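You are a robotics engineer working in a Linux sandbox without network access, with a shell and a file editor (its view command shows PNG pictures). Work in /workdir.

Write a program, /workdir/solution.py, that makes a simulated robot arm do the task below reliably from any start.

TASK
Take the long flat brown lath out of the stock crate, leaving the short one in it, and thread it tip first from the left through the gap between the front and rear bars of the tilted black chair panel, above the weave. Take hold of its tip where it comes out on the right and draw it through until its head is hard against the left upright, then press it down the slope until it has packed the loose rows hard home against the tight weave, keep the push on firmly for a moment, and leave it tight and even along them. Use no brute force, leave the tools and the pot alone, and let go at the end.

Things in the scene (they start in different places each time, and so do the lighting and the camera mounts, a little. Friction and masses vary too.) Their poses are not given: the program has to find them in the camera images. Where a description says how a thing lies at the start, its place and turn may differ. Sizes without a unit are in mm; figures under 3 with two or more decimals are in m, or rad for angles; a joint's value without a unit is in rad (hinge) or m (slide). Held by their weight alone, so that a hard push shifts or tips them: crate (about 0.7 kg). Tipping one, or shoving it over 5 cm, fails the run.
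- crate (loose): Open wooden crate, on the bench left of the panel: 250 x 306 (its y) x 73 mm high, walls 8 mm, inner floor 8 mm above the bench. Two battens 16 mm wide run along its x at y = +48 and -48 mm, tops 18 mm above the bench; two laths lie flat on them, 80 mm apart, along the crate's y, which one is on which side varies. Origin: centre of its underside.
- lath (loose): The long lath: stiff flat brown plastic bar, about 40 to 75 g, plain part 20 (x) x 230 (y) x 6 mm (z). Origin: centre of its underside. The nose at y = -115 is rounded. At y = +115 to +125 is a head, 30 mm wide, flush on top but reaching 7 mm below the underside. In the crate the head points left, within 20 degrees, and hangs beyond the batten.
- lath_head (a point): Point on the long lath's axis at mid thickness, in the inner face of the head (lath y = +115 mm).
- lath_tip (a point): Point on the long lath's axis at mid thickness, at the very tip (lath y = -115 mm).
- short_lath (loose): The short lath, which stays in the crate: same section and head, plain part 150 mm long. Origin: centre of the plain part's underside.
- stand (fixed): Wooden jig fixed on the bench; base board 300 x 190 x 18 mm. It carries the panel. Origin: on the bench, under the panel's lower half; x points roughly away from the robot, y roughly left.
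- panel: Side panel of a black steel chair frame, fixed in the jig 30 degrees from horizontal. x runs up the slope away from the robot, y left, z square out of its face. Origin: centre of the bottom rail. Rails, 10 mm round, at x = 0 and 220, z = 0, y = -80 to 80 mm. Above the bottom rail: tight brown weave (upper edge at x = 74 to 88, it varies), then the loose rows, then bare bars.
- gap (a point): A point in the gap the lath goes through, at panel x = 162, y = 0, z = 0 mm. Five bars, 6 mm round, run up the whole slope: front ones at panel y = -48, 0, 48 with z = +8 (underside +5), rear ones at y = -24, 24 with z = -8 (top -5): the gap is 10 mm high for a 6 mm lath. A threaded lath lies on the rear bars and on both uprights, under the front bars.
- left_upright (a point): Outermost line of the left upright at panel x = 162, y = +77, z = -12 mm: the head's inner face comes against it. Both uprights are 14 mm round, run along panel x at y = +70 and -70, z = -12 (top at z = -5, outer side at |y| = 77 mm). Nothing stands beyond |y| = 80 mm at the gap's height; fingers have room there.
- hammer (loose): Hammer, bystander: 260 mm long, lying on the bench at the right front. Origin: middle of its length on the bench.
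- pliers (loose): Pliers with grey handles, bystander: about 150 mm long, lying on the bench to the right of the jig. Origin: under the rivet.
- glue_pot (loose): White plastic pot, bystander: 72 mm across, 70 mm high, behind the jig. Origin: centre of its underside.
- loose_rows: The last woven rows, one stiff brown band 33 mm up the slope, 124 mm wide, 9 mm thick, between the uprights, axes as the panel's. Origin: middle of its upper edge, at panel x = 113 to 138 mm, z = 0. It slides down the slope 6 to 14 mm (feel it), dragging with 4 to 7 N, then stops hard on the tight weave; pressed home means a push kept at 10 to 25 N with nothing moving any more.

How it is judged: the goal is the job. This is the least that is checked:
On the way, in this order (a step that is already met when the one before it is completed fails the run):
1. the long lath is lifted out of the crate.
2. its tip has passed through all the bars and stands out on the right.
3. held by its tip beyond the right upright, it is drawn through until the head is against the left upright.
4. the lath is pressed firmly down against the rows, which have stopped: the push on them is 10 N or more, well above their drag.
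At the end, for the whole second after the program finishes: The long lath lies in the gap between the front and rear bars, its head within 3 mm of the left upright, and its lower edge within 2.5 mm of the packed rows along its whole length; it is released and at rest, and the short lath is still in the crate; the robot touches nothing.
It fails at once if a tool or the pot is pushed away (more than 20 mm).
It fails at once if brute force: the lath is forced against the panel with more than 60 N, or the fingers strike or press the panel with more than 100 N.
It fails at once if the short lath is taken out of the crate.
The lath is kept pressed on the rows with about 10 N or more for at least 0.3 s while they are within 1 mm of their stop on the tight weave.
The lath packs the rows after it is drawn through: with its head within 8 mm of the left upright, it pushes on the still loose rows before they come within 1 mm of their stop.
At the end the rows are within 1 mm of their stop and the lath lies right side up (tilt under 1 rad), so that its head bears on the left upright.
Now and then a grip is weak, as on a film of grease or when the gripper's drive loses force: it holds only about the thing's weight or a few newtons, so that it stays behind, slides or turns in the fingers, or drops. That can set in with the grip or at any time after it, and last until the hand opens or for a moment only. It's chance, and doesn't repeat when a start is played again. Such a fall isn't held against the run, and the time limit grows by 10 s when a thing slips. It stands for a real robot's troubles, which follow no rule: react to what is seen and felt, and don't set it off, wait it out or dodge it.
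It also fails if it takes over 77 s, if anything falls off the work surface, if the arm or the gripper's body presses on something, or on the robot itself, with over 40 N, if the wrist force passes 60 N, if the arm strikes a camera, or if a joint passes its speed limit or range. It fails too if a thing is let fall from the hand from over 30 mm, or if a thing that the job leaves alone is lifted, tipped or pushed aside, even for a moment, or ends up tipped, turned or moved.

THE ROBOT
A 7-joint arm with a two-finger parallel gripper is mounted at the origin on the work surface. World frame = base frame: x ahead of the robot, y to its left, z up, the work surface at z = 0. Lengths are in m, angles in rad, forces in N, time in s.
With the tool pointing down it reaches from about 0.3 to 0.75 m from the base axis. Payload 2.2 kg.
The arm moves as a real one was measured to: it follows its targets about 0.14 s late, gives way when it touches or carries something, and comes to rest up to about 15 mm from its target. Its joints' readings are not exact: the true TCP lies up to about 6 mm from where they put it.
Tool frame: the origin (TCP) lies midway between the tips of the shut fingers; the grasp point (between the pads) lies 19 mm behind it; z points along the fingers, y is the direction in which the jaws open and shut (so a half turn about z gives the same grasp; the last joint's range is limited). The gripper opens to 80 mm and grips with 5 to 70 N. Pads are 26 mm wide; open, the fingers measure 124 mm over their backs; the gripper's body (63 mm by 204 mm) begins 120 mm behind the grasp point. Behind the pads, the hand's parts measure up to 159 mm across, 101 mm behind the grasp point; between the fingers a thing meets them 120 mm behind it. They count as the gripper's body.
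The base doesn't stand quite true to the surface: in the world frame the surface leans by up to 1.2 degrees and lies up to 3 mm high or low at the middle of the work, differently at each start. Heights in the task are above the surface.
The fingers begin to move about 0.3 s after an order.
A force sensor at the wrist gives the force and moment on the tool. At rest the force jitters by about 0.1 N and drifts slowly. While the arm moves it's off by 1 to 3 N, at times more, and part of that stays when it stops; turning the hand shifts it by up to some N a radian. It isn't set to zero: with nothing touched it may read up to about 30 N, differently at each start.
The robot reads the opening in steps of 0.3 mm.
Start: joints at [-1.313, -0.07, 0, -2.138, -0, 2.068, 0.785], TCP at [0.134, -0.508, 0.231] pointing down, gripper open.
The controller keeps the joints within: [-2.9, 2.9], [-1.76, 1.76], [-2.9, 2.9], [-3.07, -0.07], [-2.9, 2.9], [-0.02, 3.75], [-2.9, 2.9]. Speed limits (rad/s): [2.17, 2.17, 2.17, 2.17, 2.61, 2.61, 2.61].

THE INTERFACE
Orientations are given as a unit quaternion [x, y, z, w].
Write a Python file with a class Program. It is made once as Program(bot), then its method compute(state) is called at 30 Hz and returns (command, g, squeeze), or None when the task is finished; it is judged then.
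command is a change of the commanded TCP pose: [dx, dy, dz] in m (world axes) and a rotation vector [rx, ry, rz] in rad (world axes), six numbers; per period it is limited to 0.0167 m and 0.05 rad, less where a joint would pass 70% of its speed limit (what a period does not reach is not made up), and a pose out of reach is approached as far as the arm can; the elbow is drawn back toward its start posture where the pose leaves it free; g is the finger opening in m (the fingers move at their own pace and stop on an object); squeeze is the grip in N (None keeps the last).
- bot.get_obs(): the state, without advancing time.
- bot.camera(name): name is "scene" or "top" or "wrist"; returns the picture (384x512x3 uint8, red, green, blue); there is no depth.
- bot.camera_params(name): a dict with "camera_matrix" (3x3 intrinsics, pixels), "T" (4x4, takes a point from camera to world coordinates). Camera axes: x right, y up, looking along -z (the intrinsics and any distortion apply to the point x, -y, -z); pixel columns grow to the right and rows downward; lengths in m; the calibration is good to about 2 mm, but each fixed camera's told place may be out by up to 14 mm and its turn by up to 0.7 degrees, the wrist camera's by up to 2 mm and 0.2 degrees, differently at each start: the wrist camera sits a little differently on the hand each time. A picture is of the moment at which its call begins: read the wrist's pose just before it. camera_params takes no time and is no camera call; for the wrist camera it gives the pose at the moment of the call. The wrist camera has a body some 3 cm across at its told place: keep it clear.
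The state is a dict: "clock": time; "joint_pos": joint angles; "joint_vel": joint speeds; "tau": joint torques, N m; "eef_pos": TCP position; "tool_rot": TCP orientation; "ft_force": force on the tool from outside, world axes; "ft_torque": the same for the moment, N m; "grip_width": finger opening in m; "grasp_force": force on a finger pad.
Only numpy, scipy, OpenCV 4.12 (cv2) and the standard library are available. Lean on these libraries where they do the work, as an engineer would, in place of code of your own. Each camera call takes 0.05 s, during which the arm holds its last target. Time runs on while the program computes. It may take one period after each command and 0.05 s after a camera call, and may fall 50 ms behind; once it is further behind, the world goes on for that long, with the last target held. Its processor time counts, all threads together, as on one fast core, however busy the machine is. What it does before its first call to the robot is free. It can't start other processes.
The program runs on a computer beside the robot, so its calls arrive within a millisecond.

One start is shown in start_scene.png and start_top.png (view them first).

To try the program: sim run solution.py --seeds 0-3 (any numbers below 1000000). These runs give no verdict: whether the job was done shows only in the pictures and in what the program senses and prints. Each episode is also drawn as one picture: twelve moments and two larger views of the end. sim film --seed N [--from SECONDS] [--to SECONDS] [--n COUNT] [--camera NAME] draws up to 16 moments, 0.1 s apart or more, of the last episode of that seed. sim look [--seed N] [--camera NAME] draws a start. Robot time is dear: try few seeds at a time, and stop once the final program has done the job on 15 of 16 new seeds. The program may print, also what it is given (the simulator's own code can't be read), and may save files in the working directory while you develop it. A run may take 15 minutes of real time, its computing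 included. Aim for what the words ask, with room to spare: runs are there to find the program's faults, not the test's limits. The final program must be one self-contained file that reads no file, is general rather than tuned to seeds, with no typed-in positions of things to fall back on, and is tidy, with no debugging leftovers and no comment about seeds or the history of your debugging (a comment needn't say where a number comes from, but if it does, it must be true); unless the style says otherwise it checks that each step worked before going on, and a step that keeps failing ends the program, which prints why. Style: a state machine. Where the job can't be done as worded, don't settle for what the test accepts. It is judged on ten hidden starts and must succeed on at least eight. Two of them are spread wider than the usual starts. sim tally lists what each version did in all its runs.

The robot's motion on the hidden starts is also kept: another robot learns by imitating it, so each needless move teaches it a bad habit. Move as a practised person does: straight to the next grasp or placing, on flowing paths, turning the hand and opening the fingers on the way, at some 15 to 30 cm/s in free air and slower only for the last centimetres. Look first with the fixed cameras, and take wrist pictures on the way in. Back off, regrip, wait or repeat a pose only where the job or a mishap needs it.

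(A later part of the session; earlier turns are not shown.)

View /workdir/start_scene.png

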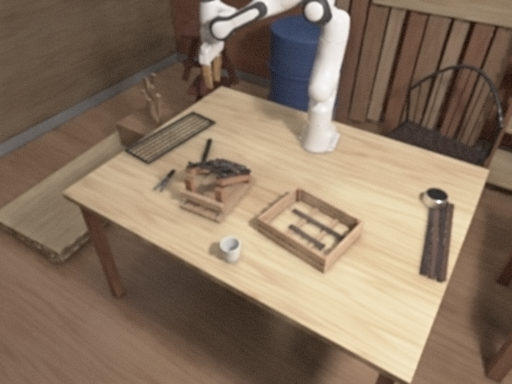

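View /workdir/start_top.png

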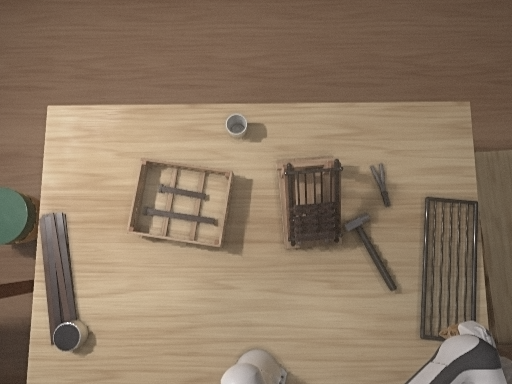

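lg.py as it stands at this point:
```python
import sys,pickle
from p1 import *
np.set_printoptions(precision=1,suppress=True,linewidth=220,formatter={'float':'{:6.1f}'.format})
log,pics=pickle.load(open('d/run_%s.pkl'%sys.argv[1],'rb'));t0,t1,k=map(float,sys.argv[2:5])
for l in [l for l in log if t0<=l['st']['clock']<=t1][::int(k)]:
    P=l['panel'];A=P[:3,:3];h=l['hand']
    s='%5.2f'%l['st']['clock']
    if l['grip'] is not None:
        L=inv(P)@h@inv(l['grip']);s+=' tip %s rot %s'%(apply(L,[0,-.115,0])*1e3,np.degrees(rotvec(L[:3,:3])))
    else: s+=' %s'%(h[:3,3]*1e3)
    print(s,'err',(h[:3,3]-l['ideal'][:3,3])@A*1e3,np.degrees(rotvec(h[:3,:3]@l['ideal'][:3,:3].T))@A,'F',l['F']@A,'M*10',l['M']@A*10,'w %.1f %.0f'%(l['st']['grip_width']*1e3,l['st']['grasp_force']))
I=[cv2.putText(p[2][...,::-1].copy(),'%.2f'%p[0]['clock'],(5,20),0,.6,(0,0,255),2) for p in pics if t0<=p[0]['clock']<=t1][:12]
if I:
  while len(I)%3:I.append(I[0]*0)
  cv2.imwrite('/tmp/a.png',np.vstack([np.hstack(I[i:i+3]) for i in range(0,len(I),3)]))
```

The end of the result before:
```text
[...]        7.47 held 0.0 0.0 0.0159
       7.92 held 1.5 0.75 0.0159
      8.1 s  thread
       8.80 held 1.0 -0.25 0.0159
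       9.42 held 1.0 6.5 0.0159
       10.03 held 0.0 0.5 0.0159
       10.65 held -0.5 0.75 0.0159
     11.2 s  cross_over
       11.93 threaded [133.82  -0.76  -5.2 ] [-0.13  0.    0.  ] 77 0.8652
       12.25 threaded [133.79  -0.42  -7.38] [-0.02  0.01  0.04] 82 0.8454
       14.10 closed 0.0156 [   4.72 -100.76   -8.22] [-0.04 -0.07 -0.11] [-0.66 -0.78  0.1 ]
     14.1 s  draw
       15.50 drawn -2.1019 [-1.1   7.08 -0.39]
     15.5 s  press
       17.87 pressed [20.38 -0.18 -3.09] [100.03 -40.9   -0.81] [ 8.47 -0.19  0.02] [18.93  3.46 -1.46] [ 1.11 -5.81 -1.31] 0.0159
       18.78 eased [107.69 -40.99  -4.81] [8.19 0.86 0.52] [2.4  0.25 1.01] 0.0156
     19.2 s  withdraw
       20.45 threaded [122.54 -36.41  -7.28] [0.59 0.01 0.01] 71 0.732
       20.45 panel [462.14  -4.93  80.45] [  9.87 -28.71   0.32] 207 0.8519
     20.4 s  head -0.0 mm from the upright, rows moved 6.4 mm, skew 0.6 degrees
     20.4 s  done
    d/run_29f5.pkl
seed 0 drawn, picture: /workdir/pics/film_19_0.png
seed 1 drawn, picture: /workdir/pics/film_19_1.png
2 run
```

```bash
cd /workdir; python3 lg.py 29f5 13.3 21 3;cp /tmp/a.png /tmp/b.png; python3 lg.py e31a 13.3 15.2 2; python3 lg.py e31a 18.1 18.7 2; sim film --seed 0 --from 14 --to 18.7 --n 12 --camera wrist
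```

View /tmp/b.png

View /workdir/pics/part_0_0.png

```text
13.30 tip [ 137.9 -310.1    1.6] rot [  -0.2    0.4    0.3] err [   1.1    3.1   -3.7] [  -0.3    0.4    0.4] F [   0.6    1.0   -0.4] M*10 [   1.0   -0.4   -0.2] w 46.0 0
13.40 tip [ 137.0 -312.2   -4.5] rot [  -0.3    0.5    0.2] err [   0.4    0.8   -4.5] [  -0.3    0.5    0.3] F [  -0.2   -0.4    0.0] M*10 [  -0.2    0.1    0.0] w 46.0 0
13.50 tip [ 136.0 -315.1   -6.2] rot [  -0.3    0.5    0.1] err [  -0.1   -2.3   -4.0] [  -0.4    0.5    0.2] F [  -0.4   -0.7    0.3] M*10 [  -1.0    0.3   -0.0] w 46.0 0
13.60 tip [ 135.8 -315.9   -6.4] rot [  -0.3    0.3   -0.0] err [   0.2   -3.2   -3.5] [  -0.3    0.3    0.0] F [  -0.4   -0.8    0.7] M*10 [  -1.0    0.1   -0.1] w 46.0 0
13.70 tip [ 136.0 -315.5   -6.9] rot [  -0.2    0.3   -0.0] err [   0.4   -2.6   -4.2] [  -0.3    0.3    0.0] F [  -0.5   -0.7    0.4] M*10 [  -0.8    0.2    0.0] w 44.9 0
13.80 tip [ 136.5 -314.8   -7.3] rot [  -0.2    0.2   -0.0] err [   0.8   -2.0   -4.7] [  -0.2    0.2    0.1] F [  -0.5   -0.5    0.2] M*10 [  -0.8    0.3    0.1] w 36.6 0
13.90 tip [ 137.2 -314.6   -6.9] rot [  -0.1    0.1   -0.1] err [   1.7   -1.7   -4.1] [  -0.2    0.1    0.0] F [  -0.6   -0.4    0.2] M*10 [  -0.6    0.4   -0.0] w 27.0 0
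14.00 tip [ 138.3 -314.7   -5.7] rot [  -0.1   -0.1   -0.1] err [   3.2   -1.8   -2.8] [  -0.1   -0.1   -0.1] F [  -0.8   -0.6    0.4] M*10 [  -0.9    1.4    0.8] w 17.3 29
14.10 tip [ 139.2 -115.4   -4.9] rot [   0.1   -0.3   -0.2] err [   3.6   -1.5   -1.8] [  -0.0   -0.3   -0.1] F [  -0.6   -0.7    0.5] M*10 [  -1.2    0.8    0.3] w 15.6 70
14.20 tip [ 138.0 -114.7   -4.6] rot [   0.2   -0.2   -0.1] err [   2.4   -0.6   -1.4] [   0.1   -0.2    0.0] F [  -0.4   -0.5    0.3] M*10 [  -1.1    0.9    0.3] w 15.6 70
14.30 tip [ 136.9 -115.6   -4.1] rot [   0.2   -0.1    0.1] err [   1.3    0.2   -0.9] [   0.1   -0.1    0.2] F [  -0.8   -0.3    0.2] M*10 [  -0.8    1.1    0.4] w 15.6 70
14.40 tip [ 135.9 -119.3   -3.3] rot [   0.0   -0.1   -0.2] err [   0.3    0.4   -0.2] [  -0.1   -0.1   -0.1] F [  -0.7   -0.1    0.4] M*10 [  -0.6    0.8    0.3] w 15.6 70
14.50 tip [ 133.9 -125.0   -2.4] rot [  -0.2   -0.1   -0.5] err [  -1.6    0.2    0.6] [  -0.3   -0.1   -0.4] F [  -0.9    0.1   -0.1] M*10 [  -1.1    0.7    0.3] w 15.6 70
14.60 tip [ 132.0 -130.2   -1.6] rot [  -0.1    0.0   -0.3] err [  -3.6    1.3    1.5] [  -0.2    0.0   -0.3] F [  -0.7    0.1   -0.3] M*10 [  -0.6    0.5   -0.5] w 15.6 70
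14.70 tip [ 133.1 -134.9    0.1] rot [   0.3   -0.0   -0.2] err [  -2.5    2.8    3.2] [   0.1   -0.0   -0.1] F [  -0.4    0.4   -1.2] M*10 [   0.8    0.3   -0.3] w 15.6 70
14.80 tip [ 133.5 -136.6    0.4] rot [   0.8    0.1    0.1] err [  -2.2    7.1    3.7] [   0.7    0.1    0.2] F [  -0.3    2.8   -3.1] M*10 [   7.3   -0.5   -0.5] w 15.6 70
14.90 tip [ 134.5 -143.0    0.3] rot [   0.5    0.0    0.1] err [  -1.2    5.5    3.5] [   0.4    0.0    0.2] F [  -0.4    1.5   -1.7] M*10 [   2.8    0.2   -0.1] w 15.6 70
15.00 tip [ 134.7 -152.5    0.1] rot [   0.0   -0.0    0.1] err [  -1.0   -0.1    3.2] [  -0.1   -0.0    0.2] F [  -0.4   -0.5   -0.6] M*10 [  -0.3    0.6    0.1] w 15.6 70
15.10 tip [ 134.2 -154.4   -1.5] rot [   0.3    0.2    0.0] err [  -1.5    1.3    1.7] [   0.2    0.2    0.1] F [  -0.9    1.8   -0.1] M*10 [   7.6    1.1   -0.1] w 15.6 70
15.20 tip [ 135.5 -154.4   -2.6] rot [   0.4    0.1    0.1] err [  -0.2    4.1    0.6] [   0.2    0.1    0.2] F [  -0.9    2.5   -0.2] M*10 [   8.7    1.3    0.3] w 15.6 70
15.30 tip [ 135.8 -154.6   -3.4] rot [   0.4    0.1    0.2] err [   0.0    7.1   -0.2] [   0.3    0.1    0.2] F [  -1.2    4.0   -0.3] M*10 [  11.9    1.6    0.4] w 15.6 70
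15.40 tip [ 135.2 -154.9   -3.9] rot [   0.6    0.2    0.1] err [  -0.5   11.3   -0.6] [   0.5    0.2    0.2] F [  -1.0    5.4   -0.3] M*10 [  16.6    1.9    0.2] w 15.6 70
15.50 tip [ 135.3 -155.1   -4.1] rot [   0.8    0.2    0.1] err [  -0.4   16.6   -0.8] [   0.7    0.2    0.1] F [  -1.1    7.1   -0.4] M*10 [  22.2    2.1    0.4] w 15.6 70
15.60 tip [ 135.3 -155.0   -4.5] rot [   1.0    0.2    0.1] err [   0.6   20.7   -1.1] [   0.8    0.2    0.1] F [  -1.2    7.2   -0.4] M*10 [  22.2    2.0    0.4] w 15.6 70
15.70 tip [ 135.5 -154.9   -4.8] rot [   0.9    0.0    0.1] err [   3.9   20.1   -1.5] [   0.7    0.0    0.0] F [  -1.4    6.5   -0.2] M*10 [  21.1    2.1    0.5] w 15.6 70
15.80 tip [ 134.4 -154.8   -5.5] rot [   0.3   -0.1    0.1] err [   7.4   16.1   -2.3] [   0.2   -0.1    0.0] F [  -0.8    5.6   -0.2] M*10 [  17.4    0.9   -0.1] w 15.6 70
15.90 tip [ 131.8 -154.8   -6.5] rot [  -0.2   -0.1    0.1] err [   9.9   10.8   -3.4] [  -0.3   -0.1   -0.1] F [   0.1    4.2    0.2] M*10 [  14.1   -1.9   -1.4] w 15.6 70
16.00 tip [ 130.5 -154.8   -6.5] rot [  -0.4   -0.2   -0.2] err [  13.9    6.2   -3.5] [  -0.5   -0.2   -0.4] F [   2.2    3.5    0.5] M*10 [  12.8   -8.0   -1.9] w 15.6 70
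16.10 tip [ 129.8 -154.6   -5.5] rot [  -0.3   -0.3   -0.1] err [  18.3    2.9   -2.4] [  -0.4   -0.3   -0.3] F [   3.2    3.0   -0.6] M*10 [  11.5  -11.2   -2.4] w 15.6 70
16.20 tip [ 127.8 -154.5   -4.4] rot [  -0.2   -0.4   -0.2] err [  21.4    0.7   -1.4] [  -0.4   -0.4   -0.3] F [   4.0    2.8   -1.0] M*10 [   9.8  -13.6   -3.3] w 15.6 70
16.30 tip [ 125.3 -154.3   -3.4] rot [  -0.2   -0.4   -0.2] err [  23.9   -0.7   -0.3] [  -0.3   -0.4   -0.4] F [   5.0    2.8   -1.3] M*10 [   8.7  -16.3   -4.6] w 15.6 70
16.40 tip [ 122.7 -154.0   -2.5] rot [  -0.1   -0.4   -0.3] err [  26.3   -1.8    0.5] [  -0.3   -0.4   -0.5] F [   5.7    2.1   -1.2] M*10 [   7.8  -18.6   -6.1] w 15.6 70
16.50 tip [ 120.1 -153.9   -2.0] rot [  -0.1   -0.4   -0.3] err [  28.7   -2.7    1.1] [  -0.3   -0.4   -0.5] F [   6.3    2.1   -1.0] M*10 [   7.3  -20.5   -7.0] w 15.6 70
16.60 tip [ 117.0 -153.7   -1.8] rot [  -0.1   -0.4   -0.3] err [  30.7   -3.3    1.3] [  -0.2   -0.4   -0.4] F [   6.8    2.1   -0.7] M*10 [   6.6  -22.2   -7.9] w 15.6 70
16.70 tip [ 115.7 -153.6   -1.4] rot [  -0.1   -0.5   -0.2] err [  34.4   -3.9    1.7] [  -0.2   -0.5   -0.3] F [   9.0    1.8   -1.4] M*10 [   6.0  -29.0   -8.0] w 15.6 70
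16.80 tip [ 115.5 -153.6   -1.3] rot [  -0.1   -0.6   -0.1] err [  39.2   -4.4    1.7] [  -0.3   -0.6   -0.2] F [  10.6    1.4   -1.9] M*10 [   5.0  -33.9   -8.3] w 15.6 70
16.90 tip [ 115.4 -153.6   -1.4] rot [  -0.1   -0.6    0.0] err [  44.0   -4.7    1.7] [  -0.2   -0.6   -0.1] F [  12.2    1.6   -2.2] M*10 [   5.7  -38.2   -8.6] w 15.6 70
17.00 tip [ 115.2 -153.7   -1.5] rot [  -0.1   -0.6    0.4] err [  48.7   -4.8    1.6] [  -0.2   -0.6   -0.1] F [  13.7    1.7   -1.9] M*10 [   6.1  -42.7   -8.9] w 15.6 70
17.10 tip [ 115.2 -153.9   -1.5] rot [  -0.1   -0.7    1.0] err [  53.5   -4.1    1.6] [  -0.2   -0.7   -0.1] F [  15.1    2.9   -2.0] M*10 [   9.3  -47.1   -9.3] w 15.6 70
17.20 tip [ 115.3 -153.9   -1.2] rot [  -0.1   -0.7    1.9] err [  57.7   -2.7    1.8] [  -0.2   -0.7   -0.0] F [  15.7    4.3   -0.3] M*10 [  13.4  -48.5   -8.8] w 15.6 71
17.30 tip [ 115.5 -153.9   -1.1] rot [  -0.1   -0.7    2.7] err [  61.0   -1.8    2.0] [  -0.2   -0.7   -0.3] F [  16.4    3.8   -0.3] M*10 [  12.7  -50.9  -10.1] w 15.6 71
17.40 tip [ 115.7 -154.0   -1.1] rot [  -0.0   -0.7    3.6] err [  63.4   -1.5    2.0] [  -0.2   -0.7   -0.6] F [  17.2    3.5   -0.6] M*10 [  12.2  -53.5  -11.1] w 15.6 72
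17.50 tip [ 115.8 -154.1   -1.1] rot [  -0.0   -0.7    4.6] err [  64.9   -1.4    2.0] [  -0.1   -0.7   -0.7] F [  18.4    3.3   -0.7] M*10 [  11.3  -56.6  -11.9] w 15.6 72
17.60 tip [ 116.1 -154.2   -1.1] rot [  -0.1   -0.5    5.8] err [  65.5   -1.0    2.0] [  -0.2   -0.5   -0.6] F [  18.9    2.9   -0.5] M*10 [   9.8  -58.2  -12.2] w 15.9 72
17.70 tip [ 116.4 -154.4   -1.0] rot [  -0.1   -0.3    7.0] err [  65.1   -0.5    2.1] [  -0.2   -0.4   -0.4] F [  19.0    3.4   -1.3] M*10 [  10.5  -59.1  -12.7] w 15.9 73
17.80 tip [ 116.8 -154.5   -0.9] rot [  -0.0   -0.2    8.0] err [  64.3    0.2    2.2] [  -0.2   -0.3   -0.3] F [  18.9    3.4   -1.3] M*10 [  10.6  -58.9  -12.9] w 15.9 73
17.95 tip [ 117.1 -154.6   -0.8] rot [   0.1   -0.2    8.9] err [  62.1    0.9    2.3] [  -0.0   -0.2   -0.3] F [  18.6    3.3   -1.5] M*10 [  10.8  -57.8  -13.3] w 15.9 73
18.05 tip [ 117.9 -154.5   -0.7] rot [   0.0   -0.0    9.7] err [  58.2   -0.2    2.4] [  -0.1   -0.0    0.3] F [  15.7    1.8   -1.4] M*10 [   6.5  -49.5  -13.8] w 15.9 74
18.15 tip [ 118.4 -154.5   -0.7] rot [  -0.1    0.3   10.1] err [  51.0   -2.5    2.4] [  -0.2    0.2    0.6] F [  12.9    0.6   -0.2] M*10 [   3.7  -40.7  -13.3] w 15.9 73
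18.25 tip [ 120.6 -154.5   -0.7] rot [  -0.1    0.3   10.0] err [  44.8   -4.2    2.4] [  -0.2    0.3    0.5] F [  12.4    0.2    0.2] M*10 [   2.6  -39.6  -11.5] w 15.9 72
18.35 tip [ 124.0 -154.2   -1.4] rot [   0.1    0.4   10.1] err [  39.7   -4.5    1.8] [  -0.1    0.4    0.9] F [   9.1    0.0    1.2] M*10 [   1.0  -28.3   -8.7] w 15.6 71
18.45 tip [ 124.0 -154.4   -3.2] rot [   0.3    0.8    9.8] err [  31.5   -4.6   -0.0] [   0.1    0.8    0.7] F [   6.5    0.4    1.5] M*10 [   2.3  -22.1   -7.9] w 15.6 71
18.55 tip [ 124.2 -154.6   -4.9] rot [   0.4    0.9    9.4] err [  24.3   -4.3   -1.7] [   0.2    0.9    0.5] F [   4.7    0.3    1.4] M*10 [   2.0  -16.1   -7.1] w 15.6 70
18.65 tip [ 124.2 -154.7   -5.8] rot [   0.4    0.9    8.9] err [  18.6   -4.1   -2.6] [   0.2    0.9    0.5] F [   3.6    0.2    0.9] M*10 [   1.9  -12.4   -6.2] w 15.6 70
18.75 tip [ 124.1 -154.8   -5.8] rot [   0.4    0.9    8.4] err [  14.4   -3.7   -2.6] [   0.3    0.9    0.6] F [   2.8    0.0    1.0] M*10 [   2.3   -9.8   -5.5] w 15.6 70
18.85 tip [ 124.2 -154.8   -5.8] rot [   0.5    0.9    8.0] err [   0.2   -0.0    0.0] [   0.0    0.0   -0.2] F [   1.5    0.3    0.8] M*10 [   2.6   -7.1   -4.5] w 15.6 70
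18.95 tip [ 126.9 -154.8   -6.2] rot [   0.6    1.2    8.3] err [   2.8    0.0   -0.3] [   0.1    0.3    0.1] F [   1.5    0.2    0.6] M*10 [   2.6   -5.6   -3.5] w 15.6 69
19.05 tip [ 127.5 -155.4   -7.1] rot [   0.6    1.2    8.2] err [   3.4   -0.6   -1.2] [   0.2    0.4    0.1] F [   0.9    0.2    0.5] M*10 [   2.2   -4.5   -3.0] w 15.6 69
19.15 tip [ 126.7 -155.7   -7.7] rot [   0.7    1.3    8.2] err [   2.6   -0.8   -1.7] [   0.2    0.4   -0.0] F [   0.6    0.3    1.6] M*10 [   3.2   -4.1   -1.8] w 19.3 6
19.25 tip [ 126.0 -156.3   -7.8] rot [   0.7    1.3    8.2] err [   1.9   -1.5   -1.9] [   0.2    0.4   -0.0] F [  -0.1   -0.7    0.8] M*10 [  -0.3   -1.0   -0.1] w 28.1 0
19.35 tip [ 124.7 -157.4   -7.8] rot [   0.6    1.4    8.2] err [   0.6   -2.6   -2.4] [   0.1    0.5    0.1] F [  -0.4   -0.8    0.4] M*10 [  -1.0   -0.3    0.3] w 38.1 0
19.45 tip [ 124.1 -157.9   -7.9] rot [   0.5    1.4    8.2] err [  -0.1   -3.1   -5.3] [   0.0    0.5    0.0] F [  -0.5   -1.0    0.2] M*10 [  -1.0   -0.1    0.2] w 44.9 0
19.55 tip [ 125.0 -158.0   -5.1] rot [   0.4    1.2    8.3] err [   0.8   -3.5   -9.6] [  -0.1    0.3    0.1] F [  -0.7   -0.8   -0.7] M*10 [  -0.9   -0.0    0.0] w 45.7 0
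19.65 tip [ 127.1 -157.9    5.6] rot [   0.2    1.0    8.8] err [   2.7   -4.5  -10.9] [  -0.2    0.0    0.6] F [  -1.0   -1.1   -0.5] M*10 [  -1.4   -0.1    0.2] w 46.0 0
19.75 tip [ 128.6 -154.2   25.0] rot [   0.5    0.9    8.6] err [   4.5   -4.1   -8.1] [   0.0    0.0    0.4] F [  -0.8   -1.6   -0.3] M*10 [  -1.5   -0.3    0.3] w 46.0 0
19.85 tip [ 129.0 -147.4   49.7] rot [   0.6    0.7    8.3] err [   5.8   -4.0   -1.8] [   0.2   -0.2    0.1] F [   0.0   -2.0    0.4] M*10 [  -2.0   -0.6    0.2] w 46.0 0
19.95 tip [ 126.6 -135.5   71.5] rot [   0.7    0.4    8.2] err [   4.5   -1.8    3.5] [   0.3   -0.5    0.0] F [  -0.3   -1.7    1.5] M*10 [  -1.9   -0.5    0.2] w 46.0 0
20.05 tip [ 122.0 -120.4   85.6] rot [   0.7    0.5    8.3] err [   1.3    2.1    4.8] [   0.3   -0.4    0.1] F [  -1.1   -0.6    1.7] M*10 [  -0.8   -0.0    0.2] w 46.0 0
20.15 tip [ 117.8 -107.7   93.6] rot [   0.6    0.7    8.3] err [  -1.5    3.8    3.6] [   0.2   -0.1    0.1] F [  -1.1    0.0    1.4] M*10 [  -0.2    0.3    0.3] w 46.0 0
20.25 tip [ 115.5  -99.4   98.5] rot [   0.5    0.9    8.3] err [  -2.5    2.5    2.2] [   0.1    0.0    0.1] F [  -0.7   -0.1    0.8] M*10 [  -0.3    0.2    0.3] w 46.0 0
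20.35 tip [ 114.5  -93.8  101.9] rot [   0.5    1.0    8.2] err [  -2.5    0.5    1.3] [   0.0    0.1    0.0] F [  -0.7   -0.5    0.6] M*10 [  -0.6   -0.1    0.3] w 46.0 0
20.45 tip [ 113.9  -89.6  104.2] rot [   0.4    1.0    8.2] err [  -2.3   -0.7    0.9] [  -0.1    0.1   -0.0] F [  -0.4   -0.6    0.2] M*10 [  -0.5   -0.2    0.2] w 46.0 0
13.32 tip [ 136.6 -311.1    4.9] rot [  -0.2    0.4    0.4] err [   0.7    2.5   -3.2] [  -0.2    0.4    0.3] F [   0.5    0.1   -0.1] M*10 [   0.4   -0.6   -0.0] w 46.0 0
13.38 tip [ 135.6 -312.0   -0.5] rot [  -0.2    0.5    0.4] err [  -0.2    1.4   -4.2] [  -0.2    0.5    0.3] F [   0.5    0.4   -0.4] M*10 [   0.5   -0.3   -0.1] w 46.0 0
13.45 tip [ 134.9 -313.4   -4.0] rot [  -0.3    0.6    0.3] err [  -0.6   -0.2   -4.4] [  -0.3    0.6    0.2] F [  -0.1   -0.0    0.3] M*10 [  -0.1   -0.0    0.0] w 46.0 0
13.52 tip [ 134.9 -314.6   -5.6] rot [  -0.2    0.5    0.2] err [  -0.4   -1.5   -4.0] [  -0.3    0.5    0.1] F [  -0.2   -0.2    0.4] M*10 [  -0.4   -0.1    0.0] w 46.0 0
13.58 tip [ 135.2 -315.2   -5.9] rot [  -0.2    0.3    0.2] err [   0.2   -2.1   -3.4] [  -0.2    0.3    0.1] F [   0.1   -0.5    0.5] M*10 [  -0.5   -0.3    0.0] w 46.0 0
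13.65 tip [ 135.5 -315.5   -6.0] rot [  -0.2    0.2    0.1] err [   0.5   -2.5   -3.3] [  -0.2    0.2    0.1] F [   0.0   -0.6    0.6] M*10 [  -0.4   -0.3    0.0] w 46.0 0
13.72 tip [ 135.5 -315.5   -6.2] rot [  -0.2    0.2    0.1] err [   0.6   -2.4   -3.6] [  -0.2    0.2    0.0] F [  -0.0   -0.6    0.6] M*10 [  -0.3   -0.2   -0.0] w 46.0 0
13.78 tip [ 135.6 -315.1   -6.5] rot [  -0.2    0.2    0.1] err [   0.8   -2.0   -4.1] [  -0.2    0.2    0.0] F [   0.1   -0.5    0.5] M*10 [  -0.2   -0.1    0.0] w 42.6 0
13.85 tip [ 135.8 -314.9   -6.7] rot [  -0.2    0.1    0.1] err [   1.0   -1.8   -4.4] [  -0.2    0.1    0.0] F [   0.1   -0.5    0.5] M*10 [  -0.1   -0.1    0.1] w 36.6 0
13.92 tip [ 136.0 -314.7   -6.7] rot [  -0.1    0.1    0.1] err [   1.3   -1.6   -4.4] [  -0.1    0.1   -0.0] F [  -0.1   -0.5    0.5] M*10 [  -0.2   -0.0   -0.0] w 30.4 0
13.98 tip [ 136.5 -314.6   -6.4] rot [  -0.1   -0.0    0.0] err [   2.0   -1.4   -3.9] [  -0.1   -0.0   -0.0] F [  -0.3   -0.4    0.9] M*10 [  -0.3    0.4    0.0] w 23.6 0
14.05 tip [ 137.2 -314.6   -5.7] rot [  -0.0   -0.2   -0.0] err [   2.9   -1.4   -3.1] [  -0.0   -0.2   -0.1] F [  -0.6   -0.3    0.7] M*10 [  -0.3    1.3    0.8] w 17.0 29
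14.12 tip [ 137.9 -115.8   -4.5] rot [   0.0   -0.3   -0.0] err [   3.5   -1.4   -2.4] [   0.0   -0.3   -0.1] F [  -0.2   -0.5    0.6] M*10 [  -0.5    0.7    0.5] w 15.6 70
14.18 tip [ 137.9 -115.7   -4.0] rot [   0.1   -0.3    0.1] err [   3.4   -1.2   -1.9] [   0.0   -0.3    0.0] F [  -0.1   -0.4    0.4] M*10 [  -0.6    0.4    0.3] w 15.6 70
14.25 tip [ 137.2 -115.8   -3.6] rot [   0.1   -0.2    0.3] err [   2.7   -0.7   -1.5] [   0.1   -0.2    0.2] F [  -0.1   -0.3    0.4] M*10 [  -0.1    0.4    0.2] w 14.5 20
14.32 tip [ 136.5 -116.5   -3.1] rot [   0.1   -0.2    0.3] err [   2.0   -0.1   -1.0] [   0.0   -0.2    0.3] F [  -0.2   -0.0    0.5] M*10 [   0.5    0.4    0.2] w 16.5 15
14.38 tip [ 136.0 -118.5   -2.5] rot [  -0.0   -0.2    0.2] err [   1.5    0.3   -0.4] [  -0.0   -0.2    0.2] F [   0.2   -0.1    0.4] M*10 [   0.8    0.1    0.2] w 16.5 14
14.45 tip [ 135.1 -121.7   -2.0] rot [  -0.1   -0.2   -0.0] err [   0.7    0.3    0.1] [  -0.2   -0.2   -0.1] F [   0.1    0.1    0.3] M*10 [   0.8    0.2    0.1] w 16.5 14
14.52 tip [ 133.6 -125.5   -1.4] rot [  -0.3   -0.1   -0.3] err [  -0.8    0.3    0.6] [  -0.3   -0.1   -0.4] F [   0.2    0.1    0.5] M*10 [   0.5   -0.0   -0.1] w 16.5 14
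14.58 tip [ 131.7 -129.1   -1.0] rot [  -0.2   -0.0   -0.4] err [  -2.6    0.9    1.0] [  -0.3   -0.0   -0.5] F [   0.1    0.2    0.1] M*10 [   1.0   -0.6   -0.2] w 16.5 14
14.65 tip [ 131.3 -132.3   -0.3] rot [  -0.1    0.0   -0.3] err [  -3.0    1.9    1.8] [  -0.1    0.0   -0.4] F [   0.0    0.2   -0.0] M*10 [   1.1   -0.5   -0.1] w 16.5 14
14.72 tip [ 132.0 -136.1    0.9] rot [   0.0   -0.0   -0.1] err [  -2.4    2.2    3.0] [  -0.0   -0.0   -0.2] F [  -0.1    0.0    0.2] M*10 [   0.8    0.1    0.2] w 16.5 14
14.78 tip [ 132.5 -140.0    2.1] rot [   0.2   -0.1   -0.0] err [  -2.0    2.2    4.2] [   0.1   -0.1   -0.1] F [   0.2    0.4   -0.2] M*10 [   2.8   -0.3   -0.1] w 14.8 35
14.85 tip [ 132.3 -141.1    2.3] rot [   0.6    0.0    0.0] err [  -0.0   -0.1   -0.0] [   0.2    0.1    0.0] F [   0.4    1.5   -1.4] M*10 [   6.7   -1.0   -0.2] w 7.7 70
14.92 tip [ 132.2 -140.8    2.1] rot [   0.7    0.0    0.0] err [  -0.1    0.2   -0.1] [   0.4    0.1   -0.0] F [   0.5    0.1   -1.6] M*10 [   1.8   -1.1    0.2] w 6.8 70
14.98 tip [ 132.4 -140.7    2.1] rot [   0.7    0.0    0.0] err [   0.1    0.3   -0.2] [   0.4    0.1    0.0] F [  -0.4   -0.4   -1.2] M*10 [  -0.4    1.2    0.3] w 6.8 70
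15.05 tip [ 132.5 -140.7    2.0] rot [   0.7    0.0    0.1] err [   0.2    0.3   -0.2] [   0.3    0.0    0.1] F [  -0.5   -0.4   -0.9] M*10 [  -0.3    1.8    0.2] w 6.8 70
15.12 tip [ 132.8 -140.7    2.0] rot [   0.7   -0.0    0.2] err [   0.4    0.3   -0.2] [   0.3    0.0    0.1] F [  -0.7   -0.3   -0.7] M*10 [  -0.2    1.9    0.1] w 6.8 70
15.18 tip [ 133.2 -140.7    2.0] rot [   0.6   -0.0    0.2] err [   0.7    0.3   -0.2] [   0.3   -0.0    0.2] F [  -0.9   -0.2   -0.6] M*10 [  -0.0    2.1    0.3] w 10.8 35
18.10 tip [ 135.4 -137.2   -5.1] rot [   0.0    0.0   -0.1] err [   0.9   -0.8   -1.7] [  -0.0    0.0   -0.0] F [   0.6   -0.2    0.5] M*10 [  -0.3    0.1   -0.0] w 44.9 0
18.17 tip [ 135.4 -137.3   -5.2] rot [   0.0    0.0   -0.1] err [   0.9   -0.8   -1.9] [  -0.0    0.0   -0.0] F [   0.6   -0.1    0.4] M*10 [  -0.2    0.1   -0.0] w 39.8 0
18.23 tip [ 135.5 -137.2   -5.2] rot [   0.0    0.0   -0.1] err [   1.0   -0.7   -2.0] [  -0.0   -0.0   -0.0] F [   0.5   -0.3    0.3] M*10 [  -0.3   -0.0   -0.0] w 33.5 0
18.30 tip [ 135.5 -137.1   -5.2] rot [   0.0   -0.0   -0.1] err [   1.1   -0.6   -2.1] [   0.0   -0.0   -0.0] F [   0.7   -0.2    0.2] M*10 [  -0.2   -0.1   -0.1] w 27.0 0
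18.37 tip [ 135.5 -137.1   -5.2] rot [   0.1   -0.0   -0.1] err [   1.1   -0.6   -2.1] [   0.0   -0.0   -0.1] F [   0.4   -0.3    0.3] M*10 [  -0.2    0.5    0.0] w 20.4 0
18.43 tip [ 135.5 -137.1   -5.2] rot [   0.1   -0.0   -0.1] err [   1.1   -0.6   -2.1] [   0.0   -0.0   -0.1] F [   0.4   -0.3    0.4] M*10 [  -0.1    0.6    0.3] w 14.2 40
18.50 tip [ 135.5 -137.1   -5.2] rot [   0.1   -0.0   -0.1] err [   1.1   -0.6   -2.1] [   0.0   -0.0   -0.1] F [   0.3   -0.4    0.5] M*10 [  -0.1    1.0    0.5] w 9.4 70
18.57 tip [ 135.5 -137.1   -5.2] rot [   0.1   -0.0   -0.2] err [   1.1   -0.6   -2.1] [   0.1   -0.0   -0.1] F [   0.2   -0.3    0.6] M*10 [  -0.1    1.3    0.6] w 8.5 70
18.63 tip [ 135.5 -137.9   -6.6] rot [   0.0   -0.0   -0.2] err [   1.1   -0.6   -2.1] [   0.1   -0.1   -0.1] F [   0.0   -0.3    0.5] M*10 [  -0.1    1.7    0.6] w 8.5 70
18.70 tip [ 135.5 -137.9   -6.6] rot [   0.1   -0.1   -0.2] err [   1.1   -0.6   -2.1] [   0.1   -0.1   -0.1] F [  -0.0   -0.3    0.5] M*10 [  -0.1    1.9    0.6] w 8.5 70
picture: /workdir/pics/part_1_0.png
```

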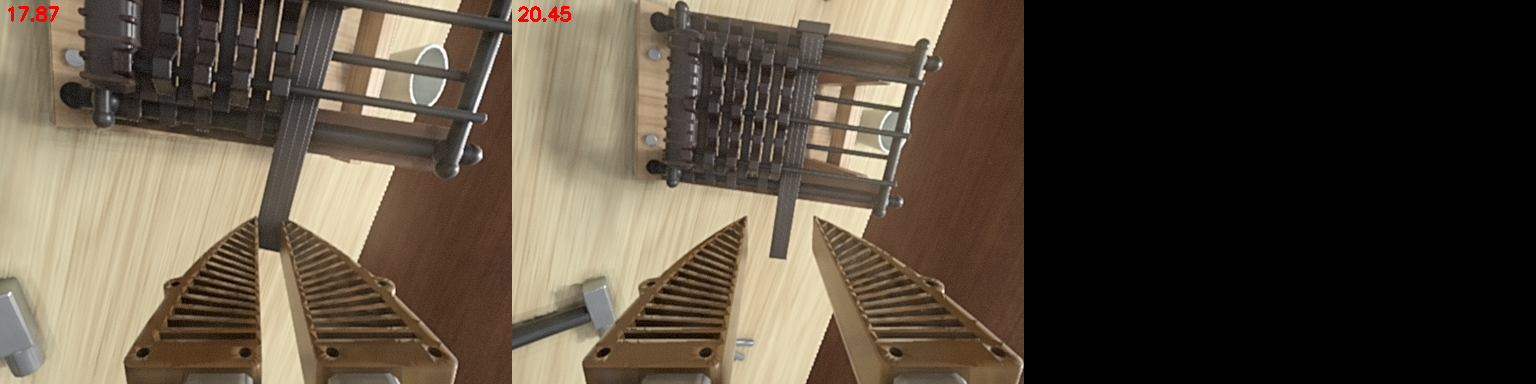

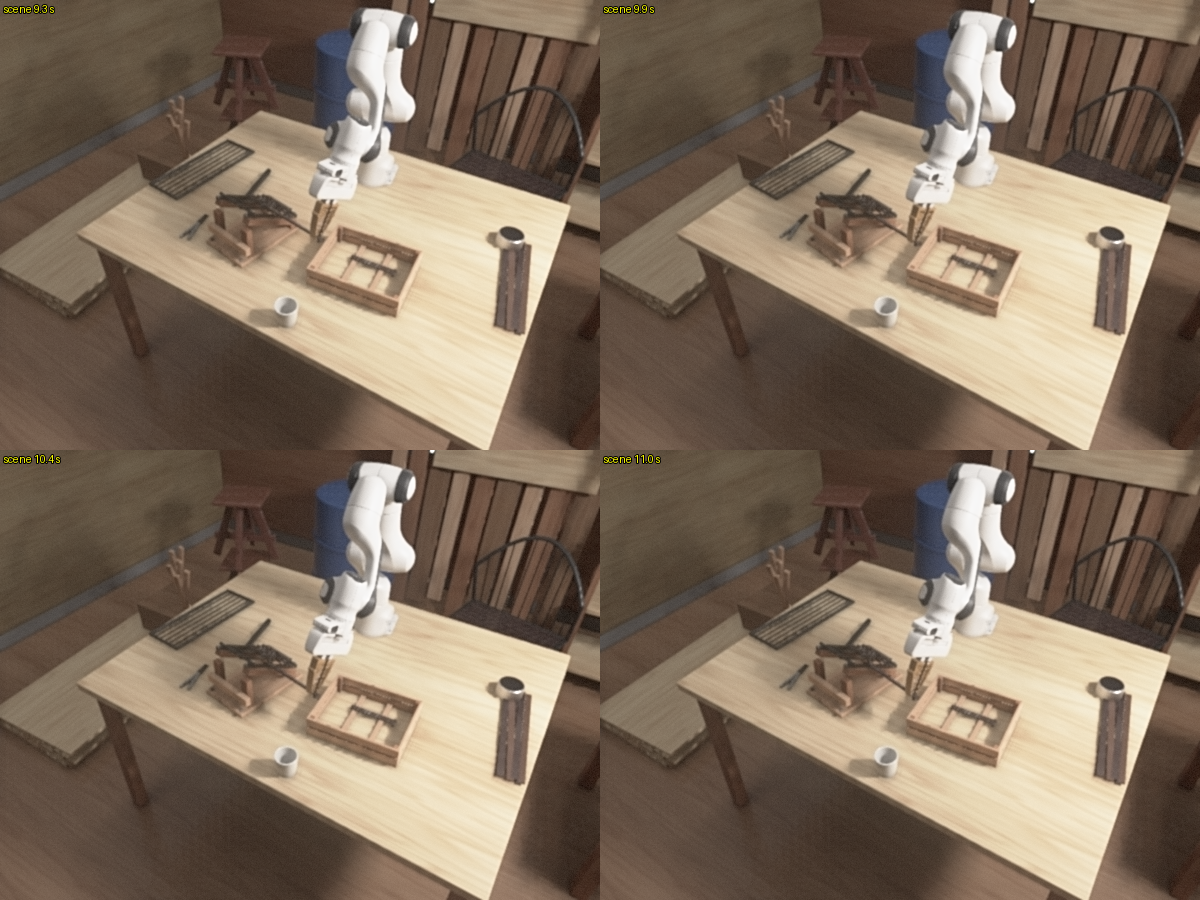

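View /workdir/pics/part_1_0.png

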